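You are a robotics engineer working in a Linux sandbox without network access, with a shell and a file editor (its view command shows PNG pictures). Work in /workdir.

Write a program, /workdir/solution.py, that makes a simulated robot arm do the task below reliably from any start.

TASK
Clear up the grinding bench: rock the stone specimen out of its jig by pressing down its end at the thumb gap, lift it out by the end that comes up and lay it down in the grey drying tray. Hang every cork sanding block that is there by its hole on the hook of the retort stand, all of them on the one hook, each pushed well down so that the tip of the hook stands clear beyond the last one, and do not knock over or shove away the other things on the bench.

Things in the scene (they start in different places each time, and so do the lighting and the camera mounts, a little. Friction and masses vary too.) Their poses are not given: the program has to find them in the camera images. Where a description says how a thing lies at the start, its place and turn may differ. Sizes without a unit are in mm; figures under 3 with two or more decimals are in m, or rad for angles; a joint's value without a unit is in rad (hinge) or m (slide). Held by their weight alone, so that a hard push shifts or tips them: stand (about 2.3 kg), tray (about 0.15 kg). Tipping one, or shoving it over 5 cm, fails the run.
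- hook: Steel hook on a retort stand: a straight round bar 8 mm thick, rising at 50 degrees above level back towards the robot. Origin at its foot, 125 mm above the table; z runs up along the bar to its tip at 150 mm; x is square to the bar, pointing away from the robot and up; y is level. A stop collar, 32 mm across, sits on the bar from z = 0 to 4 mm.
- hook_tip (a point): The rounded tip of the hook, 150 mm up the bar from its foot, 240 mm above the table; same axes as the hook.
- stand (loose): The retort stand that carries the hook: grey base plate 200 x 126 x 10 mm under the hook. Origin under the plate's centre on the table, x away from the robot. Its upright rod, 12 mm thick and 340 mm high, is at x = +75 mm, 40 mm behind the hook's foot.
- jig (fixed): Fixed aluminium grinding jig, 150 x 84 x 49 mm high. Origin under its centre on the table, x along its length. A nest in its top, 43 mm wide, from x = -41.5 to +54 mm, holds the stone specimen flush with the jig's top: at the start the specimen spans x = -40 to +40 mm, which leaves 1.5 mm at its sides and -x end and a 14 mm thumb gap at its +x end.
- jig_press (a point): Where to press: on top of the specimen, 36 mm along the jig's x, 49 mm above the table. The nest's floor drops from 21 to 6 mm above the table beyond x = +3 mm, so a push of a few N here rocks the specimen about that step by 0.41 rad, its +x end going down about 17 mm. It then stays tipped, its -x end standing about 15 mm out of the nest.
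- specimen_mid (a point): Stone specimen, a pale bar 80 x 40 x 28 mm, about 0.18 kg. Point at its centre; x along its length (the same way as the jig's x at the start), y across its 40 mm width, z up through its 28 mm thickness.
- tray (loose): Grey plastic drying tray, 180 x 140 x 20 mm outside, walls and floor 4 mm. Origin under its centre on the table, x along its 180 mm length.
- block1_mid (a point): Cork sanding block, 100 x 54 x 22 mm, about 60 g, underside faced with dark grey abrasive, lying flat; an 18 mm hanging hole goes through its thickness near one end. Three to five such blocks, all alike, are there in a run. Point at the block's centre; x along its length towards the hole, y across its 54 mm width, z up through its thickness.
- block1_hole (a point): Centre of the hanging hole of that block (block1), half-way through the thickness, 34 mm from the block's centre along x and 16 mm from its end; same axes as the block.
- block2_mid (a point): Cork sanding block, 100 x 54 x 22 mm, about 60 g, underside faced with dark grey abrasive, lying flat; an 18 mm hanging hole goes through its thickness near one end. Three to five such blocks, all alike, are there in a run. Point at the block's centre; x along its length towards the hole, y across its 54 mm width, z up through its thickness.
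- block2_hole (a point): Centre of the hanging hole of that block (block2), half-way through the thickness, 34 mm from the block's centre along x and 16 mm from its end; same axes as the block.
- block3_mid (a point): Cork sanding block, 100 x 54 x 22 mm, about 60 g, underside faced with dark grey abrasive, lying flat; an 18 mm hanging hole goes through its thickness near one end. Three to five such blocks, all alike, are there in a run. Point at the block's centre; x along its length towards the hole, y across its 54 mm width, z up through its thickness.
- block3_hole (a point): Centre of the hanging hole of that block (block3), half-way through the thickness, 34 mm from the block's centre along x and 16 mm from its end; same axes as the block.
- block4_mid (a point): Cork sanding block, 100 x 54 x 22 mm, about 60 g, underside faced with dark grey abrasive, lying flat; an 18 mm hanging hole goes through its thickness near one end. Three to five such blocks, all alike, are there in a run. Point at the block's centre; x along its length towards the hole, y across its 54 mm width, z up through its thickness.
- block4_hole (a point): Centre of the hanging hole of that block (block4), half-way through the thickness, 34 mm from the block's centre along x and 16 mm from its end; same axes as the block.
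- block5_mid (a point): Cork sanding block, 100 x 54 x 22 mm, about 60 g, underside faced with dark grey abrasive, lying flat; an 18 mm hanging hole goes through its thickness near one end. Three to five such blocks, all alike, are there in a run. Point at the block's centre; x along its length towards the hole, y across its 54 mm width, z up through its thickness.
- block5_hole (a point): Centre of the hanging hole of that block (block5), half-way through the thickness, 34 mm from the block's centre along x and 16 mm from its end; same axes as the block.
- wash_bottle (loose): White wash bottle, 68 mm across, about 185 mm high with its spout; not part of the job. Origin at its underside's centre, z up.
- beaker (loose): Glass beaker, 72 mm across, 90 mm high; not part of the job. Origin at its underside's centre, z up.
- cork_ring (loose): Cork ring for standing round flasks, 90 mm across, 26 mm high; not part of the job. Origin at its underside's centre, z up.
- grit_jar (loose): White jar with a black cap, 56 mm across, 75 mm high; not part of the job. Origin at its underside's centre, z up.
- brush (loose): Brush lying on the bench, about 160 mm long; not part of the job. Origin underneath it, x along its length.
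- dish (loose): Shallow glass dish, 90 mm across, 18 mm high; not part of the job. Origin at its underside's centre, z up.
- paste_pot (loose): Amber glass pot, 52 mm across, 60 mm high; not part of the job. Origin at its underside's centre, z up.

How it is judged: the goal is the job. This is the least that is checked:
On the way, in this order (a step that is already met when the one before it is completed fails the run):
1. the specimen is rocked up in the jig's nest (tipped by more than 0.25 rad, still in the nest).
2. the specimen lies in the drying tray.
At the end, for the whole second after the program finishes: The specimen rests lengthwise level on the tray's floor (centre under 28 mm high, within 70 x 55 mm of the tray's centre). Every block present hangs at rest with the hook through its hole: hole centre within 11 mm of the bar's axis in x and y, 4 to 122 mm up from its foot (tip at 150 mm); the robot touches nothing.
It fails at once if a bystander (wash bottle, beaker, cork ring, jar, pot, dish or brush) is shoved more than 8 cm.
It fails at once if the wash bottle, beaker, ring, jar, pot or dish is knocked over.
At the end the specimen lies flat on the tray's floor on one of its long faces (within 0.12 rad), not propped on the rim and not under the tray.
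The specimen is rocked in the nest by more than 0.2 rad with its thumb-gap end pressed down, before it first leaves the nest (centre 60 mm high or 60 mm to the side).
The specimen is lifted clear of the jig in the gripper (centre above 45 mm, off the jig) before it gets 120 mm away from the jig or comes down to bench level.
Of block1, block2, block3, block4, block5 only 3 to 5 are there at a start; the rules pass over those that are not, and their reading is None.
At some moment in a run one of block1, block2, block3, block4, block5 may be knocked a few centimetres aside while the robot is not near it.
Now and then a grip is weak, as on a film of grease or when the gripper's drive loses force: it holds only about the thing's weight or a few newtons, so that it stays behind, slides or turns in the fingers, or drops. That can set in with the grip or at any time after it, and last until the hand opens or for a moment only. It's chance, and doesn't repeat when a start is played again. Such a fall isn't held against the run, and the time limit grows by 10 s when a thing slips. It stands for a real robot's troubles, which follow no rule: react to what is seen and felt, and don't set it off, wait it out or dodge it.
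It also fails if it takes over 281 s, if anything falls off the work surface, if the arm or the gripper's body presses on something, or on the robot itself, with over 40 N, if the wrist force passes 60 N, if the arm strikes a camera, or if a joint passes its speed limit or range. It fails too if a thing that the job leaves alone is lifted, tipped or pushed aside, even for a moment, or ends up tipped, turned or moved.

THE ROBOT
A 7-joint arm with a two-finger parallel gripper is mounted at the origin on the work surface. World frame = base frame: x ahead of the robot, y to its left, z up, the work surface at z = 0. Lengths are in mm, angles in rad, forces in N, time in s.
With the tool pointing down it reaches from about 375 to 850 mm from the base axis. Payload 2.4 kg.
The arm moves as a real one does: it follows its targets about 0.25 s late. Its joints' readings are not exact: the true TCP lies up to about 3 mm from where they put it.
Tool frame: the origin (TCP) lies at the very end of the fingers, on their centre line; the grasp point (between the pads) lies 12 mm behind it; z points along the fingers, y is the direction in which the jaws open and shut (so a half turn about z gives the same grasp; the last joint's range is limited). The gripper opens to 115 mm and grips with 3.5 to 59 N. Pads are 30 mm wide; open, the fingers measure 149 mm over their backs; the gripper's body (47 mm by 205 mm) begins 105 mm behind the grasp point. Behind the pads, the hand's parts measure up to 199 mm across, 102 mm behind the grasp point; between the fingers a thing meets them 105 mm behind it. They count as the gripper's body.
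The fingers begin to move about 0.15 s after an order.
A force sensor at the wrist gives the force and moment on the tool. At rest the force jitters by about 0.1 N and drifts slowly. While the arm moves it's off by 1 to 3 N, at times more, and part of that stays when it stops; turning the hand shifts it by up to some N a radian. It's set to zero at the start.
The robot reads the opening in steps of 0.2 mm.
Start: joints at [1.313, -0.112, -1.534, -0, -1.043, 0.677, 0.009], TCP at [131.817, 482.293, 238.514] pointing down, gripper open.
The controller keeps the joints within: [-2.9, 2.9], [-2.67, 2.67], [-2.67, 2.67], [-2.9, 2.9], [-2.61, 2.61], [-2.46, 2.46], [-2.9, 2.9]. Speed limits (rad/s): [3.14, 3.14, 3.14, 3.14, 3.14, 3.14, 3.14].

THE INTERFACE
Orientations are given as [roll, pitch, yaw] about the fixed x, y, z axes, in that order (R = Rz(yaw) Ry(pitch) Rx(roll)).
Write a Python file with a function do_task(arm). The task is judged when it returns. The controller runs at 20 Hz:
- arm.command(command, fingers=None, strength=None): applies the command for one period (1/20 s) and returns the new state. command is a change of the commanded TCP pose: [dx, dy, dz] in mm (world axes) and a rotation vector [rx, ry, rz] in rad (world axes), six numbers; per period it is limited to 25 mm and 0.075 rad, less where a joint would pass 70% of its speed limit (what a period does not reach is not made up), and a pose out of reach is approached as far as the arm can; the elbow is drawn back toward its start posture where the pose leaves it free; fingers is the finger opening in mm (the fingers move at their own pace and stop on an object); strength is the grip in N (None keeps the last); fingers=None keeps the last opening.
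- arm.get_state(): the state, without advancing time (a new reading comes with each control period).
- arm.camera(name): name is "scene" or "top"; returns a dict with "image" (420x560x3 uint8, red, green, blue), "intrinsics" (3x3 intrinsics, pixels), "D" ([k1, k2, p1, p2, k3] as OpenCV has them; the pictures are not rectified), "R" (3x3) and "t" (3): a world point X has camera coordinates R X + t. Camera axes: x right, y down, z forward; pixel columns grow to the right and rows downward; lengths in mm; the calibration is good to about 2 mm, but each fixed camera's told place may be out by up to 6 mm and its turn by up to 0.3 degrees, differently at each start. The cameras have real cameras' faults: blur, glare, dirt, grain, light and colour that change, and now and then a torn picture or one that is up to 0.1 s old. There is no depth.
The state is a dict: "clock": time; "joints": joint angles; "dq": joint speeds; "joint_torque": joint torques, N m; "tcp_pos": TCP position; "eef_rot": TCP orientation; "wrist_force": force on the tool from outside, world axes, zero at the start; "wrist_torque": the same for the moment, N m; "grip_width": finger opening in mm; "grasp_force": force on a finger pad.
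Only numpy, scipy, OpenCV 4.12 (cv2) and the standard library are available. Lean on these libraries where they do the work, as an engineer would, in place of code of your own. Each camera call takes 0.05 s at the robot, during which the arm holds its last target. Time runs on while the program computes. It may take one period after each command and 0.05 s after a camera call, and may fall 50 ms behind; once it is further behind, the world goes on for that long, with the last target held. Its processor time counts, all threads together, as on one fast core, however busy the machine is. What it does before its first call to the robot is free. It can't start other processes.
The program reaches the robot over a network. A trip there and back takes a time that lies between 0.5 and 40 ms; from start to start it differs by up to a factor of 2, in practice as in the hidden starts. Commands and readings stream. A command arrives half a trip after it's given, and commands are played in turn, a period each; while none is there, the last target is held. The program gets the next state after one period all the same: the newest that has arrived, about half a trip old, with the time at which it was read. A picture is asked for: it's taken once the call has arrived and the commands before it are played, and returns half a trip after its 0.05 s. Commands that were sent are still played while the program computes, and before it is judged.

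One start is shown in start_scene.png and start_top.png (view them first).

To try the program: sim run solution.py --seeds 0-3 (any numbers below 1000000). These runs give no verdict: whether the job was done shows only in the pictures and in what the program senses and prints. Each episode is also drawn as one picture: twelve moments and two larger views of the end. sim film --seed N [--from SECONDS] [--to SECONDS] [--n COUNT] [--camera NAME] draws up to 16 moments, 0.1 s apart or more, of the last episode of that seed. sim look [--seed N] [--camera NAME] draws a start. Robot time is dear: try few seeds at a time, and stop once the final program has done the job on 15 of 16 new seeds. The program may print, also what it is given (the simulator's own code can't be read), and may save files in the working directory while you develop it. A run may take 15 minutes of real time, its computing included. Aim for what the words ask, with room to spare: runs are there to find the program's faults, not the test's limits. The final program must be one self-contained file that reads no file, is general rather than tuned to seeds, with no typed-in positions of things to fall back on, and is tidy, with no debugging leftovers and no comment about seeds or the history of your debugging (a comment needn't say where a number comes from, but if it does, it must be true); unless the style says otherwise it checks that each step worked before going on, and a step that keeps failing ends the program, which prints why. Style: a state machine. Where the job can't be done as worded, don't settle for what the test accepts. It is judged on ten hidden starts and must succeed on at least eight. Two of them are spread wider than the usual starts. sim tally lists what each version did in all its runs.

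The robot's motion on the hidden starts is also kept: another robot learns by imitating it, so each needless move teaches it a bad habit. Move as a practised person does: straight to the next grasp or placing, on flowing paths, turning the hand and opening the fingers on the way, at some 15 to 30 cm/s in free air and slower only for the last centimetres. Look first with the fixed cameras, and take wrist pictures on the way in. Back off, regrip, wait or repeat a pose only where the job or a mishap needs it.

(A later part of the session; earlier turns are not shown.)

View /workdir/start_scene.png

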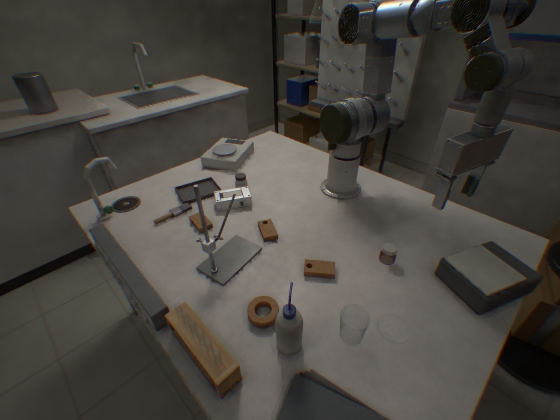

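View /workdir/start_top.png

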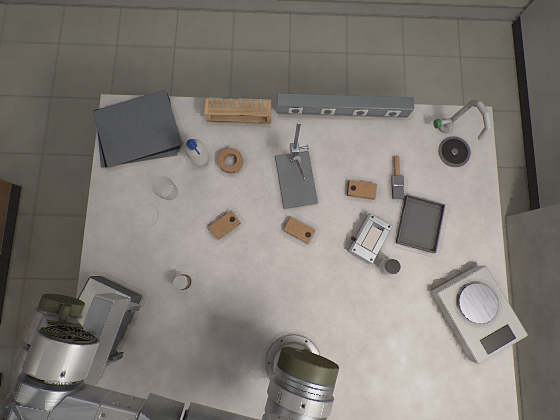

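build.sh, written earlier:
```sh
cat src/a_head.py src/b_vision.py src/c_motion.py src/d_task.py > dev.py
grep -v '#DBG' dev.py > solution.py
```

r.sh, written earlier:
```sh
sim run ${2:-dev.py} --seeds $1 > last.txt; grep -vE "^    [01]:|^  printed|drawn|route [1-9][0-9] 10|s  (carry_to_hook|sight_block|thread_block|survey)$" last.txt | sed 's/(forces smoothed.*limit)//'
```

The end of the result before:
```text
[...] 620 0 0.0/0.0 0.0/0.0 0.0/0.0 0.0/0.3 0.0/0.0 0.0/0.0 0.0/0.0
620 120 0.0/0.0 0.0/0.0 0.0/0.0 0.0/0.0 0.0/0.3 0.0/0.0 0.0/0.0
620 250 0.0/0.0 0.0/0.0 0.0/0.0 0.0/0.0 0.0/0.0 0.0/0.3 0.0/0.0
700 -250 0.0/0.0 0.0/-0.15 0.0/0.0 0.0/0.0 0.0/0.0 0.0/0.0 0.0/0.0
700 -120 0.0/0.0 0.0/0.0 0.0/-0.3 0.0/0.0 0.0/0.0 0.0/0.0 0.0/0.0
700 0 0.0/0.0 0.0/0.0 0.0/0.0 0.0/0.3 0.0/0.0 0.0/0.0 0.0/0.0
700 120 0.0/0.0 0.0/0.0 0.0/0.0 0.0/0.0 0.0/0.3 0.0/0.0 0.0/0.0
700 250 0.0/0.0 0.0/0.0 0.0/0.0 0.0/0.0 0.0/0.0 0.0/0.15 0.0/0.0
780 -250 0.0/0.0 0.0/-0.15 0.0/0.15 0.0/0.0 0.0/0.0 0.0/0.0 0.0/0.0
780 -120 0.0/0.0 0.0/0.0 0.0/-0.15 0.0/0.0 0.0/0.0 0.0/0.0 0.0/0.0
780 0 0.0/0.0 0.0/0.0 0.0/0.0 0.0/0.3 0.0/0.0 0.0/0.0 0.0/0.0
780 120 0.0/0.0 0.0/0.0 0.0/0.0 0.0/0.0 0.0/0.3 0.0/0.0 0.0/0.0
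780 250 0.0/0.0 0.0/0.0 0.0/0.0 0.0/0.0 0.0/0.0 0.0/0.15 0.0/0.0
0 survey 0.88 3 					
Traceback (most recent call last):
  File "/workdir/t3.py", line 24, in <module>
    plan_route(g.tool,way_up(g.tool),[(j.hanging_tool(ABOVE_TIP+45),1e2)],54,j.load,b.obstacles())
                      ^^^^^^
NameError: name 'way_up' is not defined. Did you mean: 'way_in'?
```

```bash
cd /workdir && cat build.sh r.sh t3.py && wc -l src/* && cat src/a_head.py src/c_motion.py
```

```bash
cd /workdir && cat src/d_task.py | head -420
```

```bash
cd /workdir && cat src/d_task.py | tail -n +421
```

```text
cat src/a_head.py src/b_vision.py src/c_motion.py src/d_task.py > dev.py
grep -v '#DBG' dev.py > solution.py
cat dev.py inject.py > inj.py
sim run ${2:-dev.py} --seeds $1 > last.txt; grep -vE "^    [01]:|^  printed|drawn|route [1-9][0-9] 10|s  (carry_to_hook|sight_block|thread_block|survey)$" last.txt | sed 's/(forces smoothed.*limit)//'
import pickle,time,sys,io,contextlib
from dev import *
np.set_printoptions(suppress=True,precision=2,linewidth=200)
class A:
    def __init__(s,k): s.d=pickle.load(open(f'data/p{k}.pkl','rb'));s.i=0
    def get_state(s): return dict(clock=0,tcp_pos=START_TCP,eef_rot=[np.pi,0,-1.837],joints=START_JOINTS,grip_width=115)
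    def camera(s,n): s.i+=1; return s.d[n][s.i%6]
if __name__=='__main__':
 ims=[]
 for k in range(int(sys.argv[1]),int(sys.argv[2])):
    j=Job(A(k)); t=time.process_time(); f=io.StringIO()
    with contextlib.redirect_stdout(f): j.survey()
    b=j.bench; print(k,'survey %.2f'%(time.process_time()-t),len(b.blocks),[x for x in f.getvalue().split() if x[:2]=='1:'],end=' '); cur=j.robot.aim
    im=j.robot.arm.d['top'][0]['image'][:,:,::-1].copy();c=j.robot.cameras['top']
    for p in c.project(b.clutter[::3,:3]).round().astype(int):
        if 0<=p[0]<560: im[p[1],p[0]]=(0,0,255)
    cv2.circle(im,tuple(c.project(np.append(b.free_spot(b.hook.p),0)).astype(int)),15,(0,255,0))
    ims.append(cv2.resize(im[90:330,100:500],None,fx=1.2,fy=1.2))
    while b.blocks:
        bl=b.blocks[0]; g,j.spin=j.choose_grasp(bl); f=io.StringIO()
        with contextlib.redirect_stdout(f):
            plan_route(cur,[],way_in(g.tool),g.opening,None,b.obstacles())
            b.blocks.pop(0); j.load=Box(g.tool.inverse()*bl.frame,BLOCK_HALF)
            plan_route(g.tool,way_up(g.tool),[(j.hanging_tool(ABOVE_TIP+45),1e2)],54,j.load,b.obstacles())
        h=b.seat(b.hung); cur=j.hanging_tool(h+max(55,ABOVE_TIP-20-h)); b.hung+=1
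        w=f.getvalue().split();print('| %.0f o%.0f r%s,%s'%(g.cost,g.opening,w[1],w[5]),end=' ')
    print()
 cv2.imwrite('pics/a.png',np.vstack([np.hstack(ims[i:i+4]) for i in range(0,min(24,len(ims)),4)]))
   75 src/a_head.py
  529 src/b_vision.py
  302 src/c_motion.py
  912 src/d_task.py
 1818 total
"""Clear the grinding bench: hang the cork blocks on the hook, move the specimen to the tray.

Lengths are in mm, angles in rad, forces in N, times in s.
"""
import itertools
from collections import namedtuple

import cv2
import numpy as np
from scipy.ndimage import map_coordinates, uniform_filter1d
from scipy.optimize import least_squares, minimize
from scipy.signal import lfilter
from scipy.spatial.transform import Rotation
from scipy.special import expit

cv2.setNumThreads(1)

# ---------------------------------------------------------------- the things

BLOCK_HALF = np.array([50.0, 27.0, 11.0])
HOLE_X, HOLE_RADIUS = 34.0, 9.0
SPECIMEN_HALF = np.array([40.0, 20.0, 14.0])
PLATE_HALF = np.array([100.0, 63.0, 5.0])
TRAY_HALF = np.array([90.0, 70.0, 10.0])
TRAY_FLOOR = 4.0
JIG_HALF = np.array([75.0, 42.0, 24.5])
JIG_TOP = 49.0
JIG_BOLTS = np.array([[64.0, 32.0], [64.0, -32.0], [-64.0, 32.0], [-64.0, -32.0]])
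ROD_X, ROD_HEIGHT = 75.0, 340.0
HOOK_FOOT = np.array([35.0, 0.0, 125.0])
HOOK_LEAN = np.radians(40.0)
HOOK_LENGTH = 150.0
COLLAR_TOP = 4.0
CAP_HEIGHT = 147.0          # of the wash bottle
UP = np.array([0.0, 0.0, 1.0])


def turn(x=0.0, y=0.0, z=0.0):
    """Rotation matrix of a rotation vector."""
    return cv2.Rodrigues(np.array([x, y, z], float))[0]


def wrap(angle):
    return (angle + np.pi) % (2 * np.pi) - np.pi


class Frame:
    """A rigid pose. Calling it maps points from its own axes to the parent's."""

    def __init__(self, p=(0.0, 0.0, 0.0), R=np.eye(3)):
        self.p, self.R = np.array(p, float), R

    @staticmethod
    def level(x, y, yaw, z=0.0):
        return Frame((x, y, z), turn(z=yaw))

    def __call__(self, points):
        return np.asarray(points, float) @ self.R.T + self.p

    def __mul__(self, other):
        return Frame(self(other.p), self.R @ other.R)

    def inverse(self):
        return Frame(-self.R.T @ self.p, self.R.T)

    def moved(self, shift):
        return Frame(self.p + shift, self.R)

    @property
    def yaw(self):
        return np.arctan2(self.R[1, 0], self.R[0, 0])


HOOK_IN_STAND = Frame(HOOK_FOOT, turn(y=-HOOK_LEAN))
CORNER_SIGNS = np.array(list(itertools.product((-1, 1), repeat=3)), float)


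# ---------------------------------------------------------------- the arm

PERIOD = 0.05
START_JOINTS = np.array([1.313, -0.112, -1.534, 0.0, -1.043, 0.677, 0.009])
START_TCP = np.array([131.817, 482.293, 238.514])
JOINT_LIMITS = np.array([2.9, 2.67, 2.67, 2.9, 2.61, 2.46, 2.9])
# The arm's geometry, fitted to its joint and TCP readings.
JOINT_AXES = np.array([[0, 0, 1], [0, 1, 0], [0, -1, 0], [0, 0, 1], [0, -1, 0], [0, 1, 0], [0, 0, 1]], float)
LINKS = np.array([[0, 0, 322.19], [0, 0, 324.06], [0, 12.42, 228.71], [0, 0, 228.71],
                  [0, 0, 133.78], [0, -16.82, 0], [0, 0, 369.38]])
WRIST_BEHIND_TCP = LINKS[6, 2]
DOWN = np.diag([-1.0, 1.0, -1.0])           # the tool pointing down, its x towards -x

FREE_SPEED, NEAR_SPEED, TOUCH_SPEED = 270.0, 45.0, 16.0
TURN_SPEED = 1.3
SAFE_HEIGHT = 135.0         # with the TCP this high, the hand and its load pass over the low bystanders


def kinematics(joints):
    """The frame at each joint, the tool's frame, and the Jacobian (turns weighted as 300 mm a rad)."""
    frames, p, R = [], np.zeros(3), np.eye(3)
    for angle, axis, link in zip(joints, JOINT_AXES, LINKS):
        R = R @ turn(*(angle * axis))
        frames.append(Frame(p, R))
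        p = p + R @ link
    axes = np.array([frame.R @ axis for frame, axis in zip(frames, JOINT_AXES)])
    levers = p - np.array([frame.p for frame in frames])
    return frames, Frame(p, R), np.hstack([np.cross(axes, levers), 300 * axes]).T


def twist(start, end):
    """The shift and the rotation vector that lead from one frame to another."""
    return np.append(end.p - start.p, Rotation.from_matrix(end.R @ start.R.T).as_rotvec())


TWIST_WEIGHTS = np.array([1, 1, 1, 300, 300, 300])


def wrist_place(tool):
    return tool(-WRIST_BEHIND_TCP * UP)


def pose_vector(tool):
    """Position, lean off the vertical, and yaw unwrapped to lie within the last joint's range."""
    up = -tool.R[:, 2]
    axis = np.array([-up[1], up[0]])
    lean = axis / max(np.linalg.norm(axis), 1e-9) * np.arccos(np.clip(up[2], -1, 1))
    yaw = Frame(R=turn(*lean).T @ tool.R @ DOWN).yaw
    heading = np.arctan2(*wrist_place(tool)[1::-1])
    return np.array([*tool.p, *lean, heading + wrap(yaw - heading)])


def pose_frame(v):
    return Frame(v[:3], turn(v[3], v[4]) @ turn(z=v[5]) @ DOWN)


def reachable(tool):
    """Whether the arm can take the pose, clear of its joint limits, its base and its full stretch."""
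    wrist = wrist_place(tool)
    if np.hypot(*wrist[:2]) < 105 or np.linalg.norm(wrist - LINKS[0]) > 875:
        return False
    joints = START_JOINTS.copy()
    joints[0] = np.arctan2(wrist[1], wrist[0])
    joints[6] = joints[0] - pose_vector(tool)[5]
    for _ in range(14):
        _, reached, jacobian = kinematics(joints)
        error = twist(reached, tool) * TWIST_WEIGHTS
        drift = 0.3 * (START_JOINTS - joints) * [0, 1, 1, 1, 1, 1, 0]
        joints += np.clip(drift + np.linalg.pinv(jacobian) @ (error - jacobian @ drift), -0.4, 0.4)
    return np.linalg.norm(error) < 2 and np.all(np.abs(joints) < JOINT_LIMITS - 0.08)


Path = namedtuple("Path", "poses marks")     # marks: the step at which each waypoint is passed


def make_path(start, waypoints):
    """One pose vector per period along (frame, speed) waypoints, the corners and the ends rounded off."""
    points = np.array([pose_vector(frame) for frame in [start] + [frame for frame, _ in waypoints]])
    legs = np.diff(points, axis=0)
    durations = np.maximum(np.linalg.norm(legs[:, :3], axis=1) / [speed for _, speed in waypoints],
                           np.linalg.norm(legs[:, 3:], axis=1) / TURN_SPEED)
    knots = np.append(0, np.cumsum(durations / PERIOD + 1e-6)) + 3
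    steps = np.arange(int(knots[-1]) + 6)
    poses = np.column_stack([np.interp(steps, knots, column) for column in points.T])
    for width in (7, 3):
        poses = uniform_filter1d(poses, width, axis=0, mode="nearest")
    return Path(poses, knots[1:])


class Robot:
    """The arm, addressed in the cameras' coordinates."""

    def __init__(self, arm):
        self.arm = arm
        self.state = arm.get_state()
        yaw = START_JOINTS[0] - START_JOINTS[6]
        self.target = Frame(START_TCP, turn(z=yaw) @ DOWN)       # as commanded, in the arm's coordinates
        self.offset = np.zeros(3)                                # the arm's coordinates less the cameras'
        self.fingers, self.strength = None, None
        self.forces = [np.zeros(3)] * 14
        self.pressing = 0                                        # periods until a contact's force has eased
        self.cameras = {}

    @property
    def tool(self):
        R = Rotation.from_euler("xyz", self.state["eef_rot"]).as_matrix()
        return Frame(self.state["tcp_pos"] - self.offset, R)

    @property
    def aim(self):
        return self.target.moved(-self.offset)

    @property
    def width(self):
        return self.state["grip_width"]

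    @property
    def force(self):
        return self.forces[-1]

    @property
    def jolt(self):
        """The recent change in force, free of the sensor's slow errors."""
        return self.force - np.median(self.forces[-14:-5], axis=0)

    def step(self, aim):
        """Command a pose, over more than one period if the controller would cut it short."""
        target = aim.moved(self.offset)
        move = twist(self.target, target)
        joint_move = np.linalg.pinv(kinematics(self.state["joints"])[2]) @ (move * TWIST_WEIGHTS)
        periods = int(max(np.linalg.norm(move[:3]) / 24, np.linalg.norm(move[3:]) / 0.074,
                          min(np.abs(joint_move).max() / 0.09, 3))) + 1
        for _ in range(periods):
            self.state = self.arm.command(move / periods, self.fingers, self.strength)
            self.forces = self.forces[-13:] + [np.array(self.state["wrist_force"])]
            if self.pressing:
                self.pressing -= 1
                self.forces = self.forces[-1:] * 14
            LOG.append(dict(self.state, aim=aim.p + self.offset, off=self.offset.copy()))  #DBG
        self.target = target

    def follow(self, path, touch=lambda step: False, watch=lambda step: None, linger=0):
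        """Run a path, then hold its end for some periods. Returns None, or why it was cut short.

        When touch says so, or on a bump, the arm stops and eases off; when watch gives a reason, it glides to rest.
        """
        for step in range(len(path.poses) + linger):
            self.step(pose_frame(path.poses[min(step, len(path.poses) - 1)]))
            contact = "touch" if touch(step) else "bump" if np.linalg.norm(self.jolt) > 16 else None
            if contact:
                self.step(self.tool.moved(1.5 * self.jolt / np.linalg.norm(self.jolt)))
                self.pressing = 11
                return contact
            reason = watch(step)
            if reason:
                return reason
        return None

    def move(self, waypoints, **options):
        return self.follow(make_path(self.aim, waypoints), **options)

    def wait(self, periods, until=lambda: False):
        for _ in range(periods):
            self.step(self.aim)
            if until():
                return

    def settle(self):
        """Wait for the arm to come to rest; if it rests off its aim, the aim was cut short on the way."""
        def lag():
            return np.linalg.norm(twist(self.aim, self.tool) * TWIST_WEIGHTS)

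        still = 0
        for _ in range(30):
            self.wait(1)
            still = still + 1 if np.abs(self.state["dq"]).max() < 0.025 else 0
            if still >= (1 if lag() < 1.5 else 7):
                break
        if lag() > 3.5:
            print('RESYNC', twist(self.aim, self.tool))  #DBG
            self.target = self.tool.moved(self.offset)

    def grip(self, strength):
        """Close the fingers and wait until they stand still."""
        self.fingers, self.strength = 0.0, strength
        self.wait(4)
        for _ in range(30):
            before = self.width
            self.wait(1)
            if abs(self.width - before) < 0.5 and (self.state["grasp_force"] > 0.5 or self.width < 2):
                return

    def release(self, opening):
        self.fingers = opening
        self.wait(20, lambda: self.width > opening - 5)

    def holds(self, width):
        return abs(self.width - width) < 4

    def picture(self, name, count=1):
        shots = [self.arm.camera(name) for _ in range(count)]
        if name not in self.cameras:
            self.cameras[name] = Camera(name, shots[0])
        SHOTS.append((name, shots, self.state))  #DBG
        return Picture(self.cameras[name], [shot["image"] for shot in shots])

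    def pictures(self, count=1):
        return [self.picture(name, count) for name in ("top", "scene")]

    def boxes(self):
        """The arm and the hand as they are now, roughly, for telling what they hide."""
        frames = [frame.moved(-self.offset) for frame in kinematics(self.state["joints"])[0]]
        arm = [(1, (0, 0, 160), (70, 150, 240)), (2, (0, 0, 230), (60, 130, 290)), (4, (0, -30, 70), (50, 90, 115))]
        return hand_boxes(self.tool, self.width) + [Box(frames[joint] * Frame(centre), np.array(half))
                                                    for joint, centre, half in arm]


# ---------------------------------------------------------------- keeping clear of things

BODY = Box(Frame((0, 0, -163)), np.array([23.5, 102.5, 49.5]))       # in the tool's frame
NECK = Box(Frame((0, 0, -270)), np.array([33.0, 33.0, 60.0]))


def hand_boxes(tool, opening, load=None):
    """Fingers, body, neck and wrist motor; load is a held box, posed in the tool's frame."""
    fingers = [Box(Frame((0, side * (opening / 2 + 8), -57)), np.array([15, 8, 57])) for side in (-1, 1)]
    boxes = [Box(tool * part.frame, part.half) for part in fingers + [BODY, NECK]]
    wrist = wrist_place(tool)
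    motor = Frame.level(*wrist[:2], np.arctan2(wrist[1], wrist[0]), wrist[2]) * Frame((0, -45, 0))
    boxes.append(Box(motor, np.array([45, 72, 45])))
    return boxes + ([Box(tool * load.frame, load.half)] if load else [])


def clearance(boxes, balls):
    """The least distance from the boxes to the obstacles, which are rows of x, y, z and radius."""
    centres = np.array([box.frame.p for box in boxes])
    near = np.all((balls[:, :3] > centres.min(0) - 170) & (balls[:, :3] < centres.max(0) + 170), axis=1)
    if not near.any():
        return 50.0
    local = (balls[near, :3] - centres[:, None]) @ np.array([box.frame.R for box in boxes])
    beyond = np.abs(local) - np.array([box.half for box in boxes])[:, None]
    distance = np.sqrt((np.maximum(beyond, 0) ** 2).sum(2)) + np.minimum(beyond.max(2), 0)
    return min(50.0, (distance - balls[near, 3]).min())


def bar_balls(a, b, radius):
    count = int(np.linalg.norm(np.subtract(b, a)) / max(radius, 8)) + 2
    return np.column_stack([np.linspace(a, b, count), np.full(count, radius)])


def grid_balls(frame, half, z, spacing, radius=0.0):
    """Balls all over the rectangle half[:2] at height z of a frame."""
    xs, ys = (np.linspace(-h, h, int(2 * h / spacing) + 2) for h in half[:2])
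    points = frame([(x, y, z) for x in xs for y in ys])
    return np.column_stack([points, np.full(len(points), radius)])


def plan_route(start, leave, arrive, opening, load, balls):
    """A path that joins the way out of one place to the way into the next, round what is between."""
    a, b = pose_vector(leave[-1][0] if leave else start), pose_vector(arrive[0][0])

    def room(v):
        tool = pose_frame(v)
        if np.hypot(*wrist_place(tool)[:2]) < 90:
            return -50.0
        return clearance(hand_boxes(tool, opening, load), balls)

    def detours():
        yield []
        vias = []
        for along, turned, rise, aside, heading in itertools.product(
                (0.15, 0.5, 0.85), (0.0, 0.5, 1.0), (0, 70, 140), (0, 70, 140), np.arange(8) * np.pi / 4):
            if aside or not heading:
                p = a[:3] + along * (b - a)[:3] + [aside * np.cos(heading), aside * np.sin(heading), rise]
                vias.append(np.append(p, a[3:] + turned * (b - a)[3:]))
        vias.sort(key=lambda via: sum(np.linalg.norm((via - end) * [1, 1, 1, 150, 150, 150]) for end in (a, b)))
        yield from ([via] for via in vias if np.hypot(*via[:2]) > 330)
        high = np.array([0, 0, max(a[2], b[2], 260), 0, 0, 0])
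        yield [np.where(high, high, a), np.where(high, high, b)]

    wanted = min(10.0, room(a) - 3, room(b) - 3)
    best_room, best_path = -np.inf, None
    for vias in detours():
        if any(room(via) <= best_room for via in vias):
            continue
        path = make_path(start, leave + [(pose_frame(via), FREE_SPEED) for via in vias] + arrive)
        lagging = path.poses[0] + lfilter([0.28], [1, -0.72], path.poses - path.poses[0], axis=0)
        first = int(path.marks[len(leave) - 1]) if leave else 0
        between = lagging[first + 2:int(path.marks[-len(arrive)]) + 5:2]
        least = np.inf
        for v in sorted(between, key=lambda v: np.linalg.norm(v - between[len(between) // 2])):
            least = min(least, room(v))
            if least <= best_room:
                break
        if least > best_room:
            best_room, best_path = least, path
        if least >= wanted:
            break
    print('   route', round(best_room), round(wanted), len(vias))  #DBG
    return best_path
```

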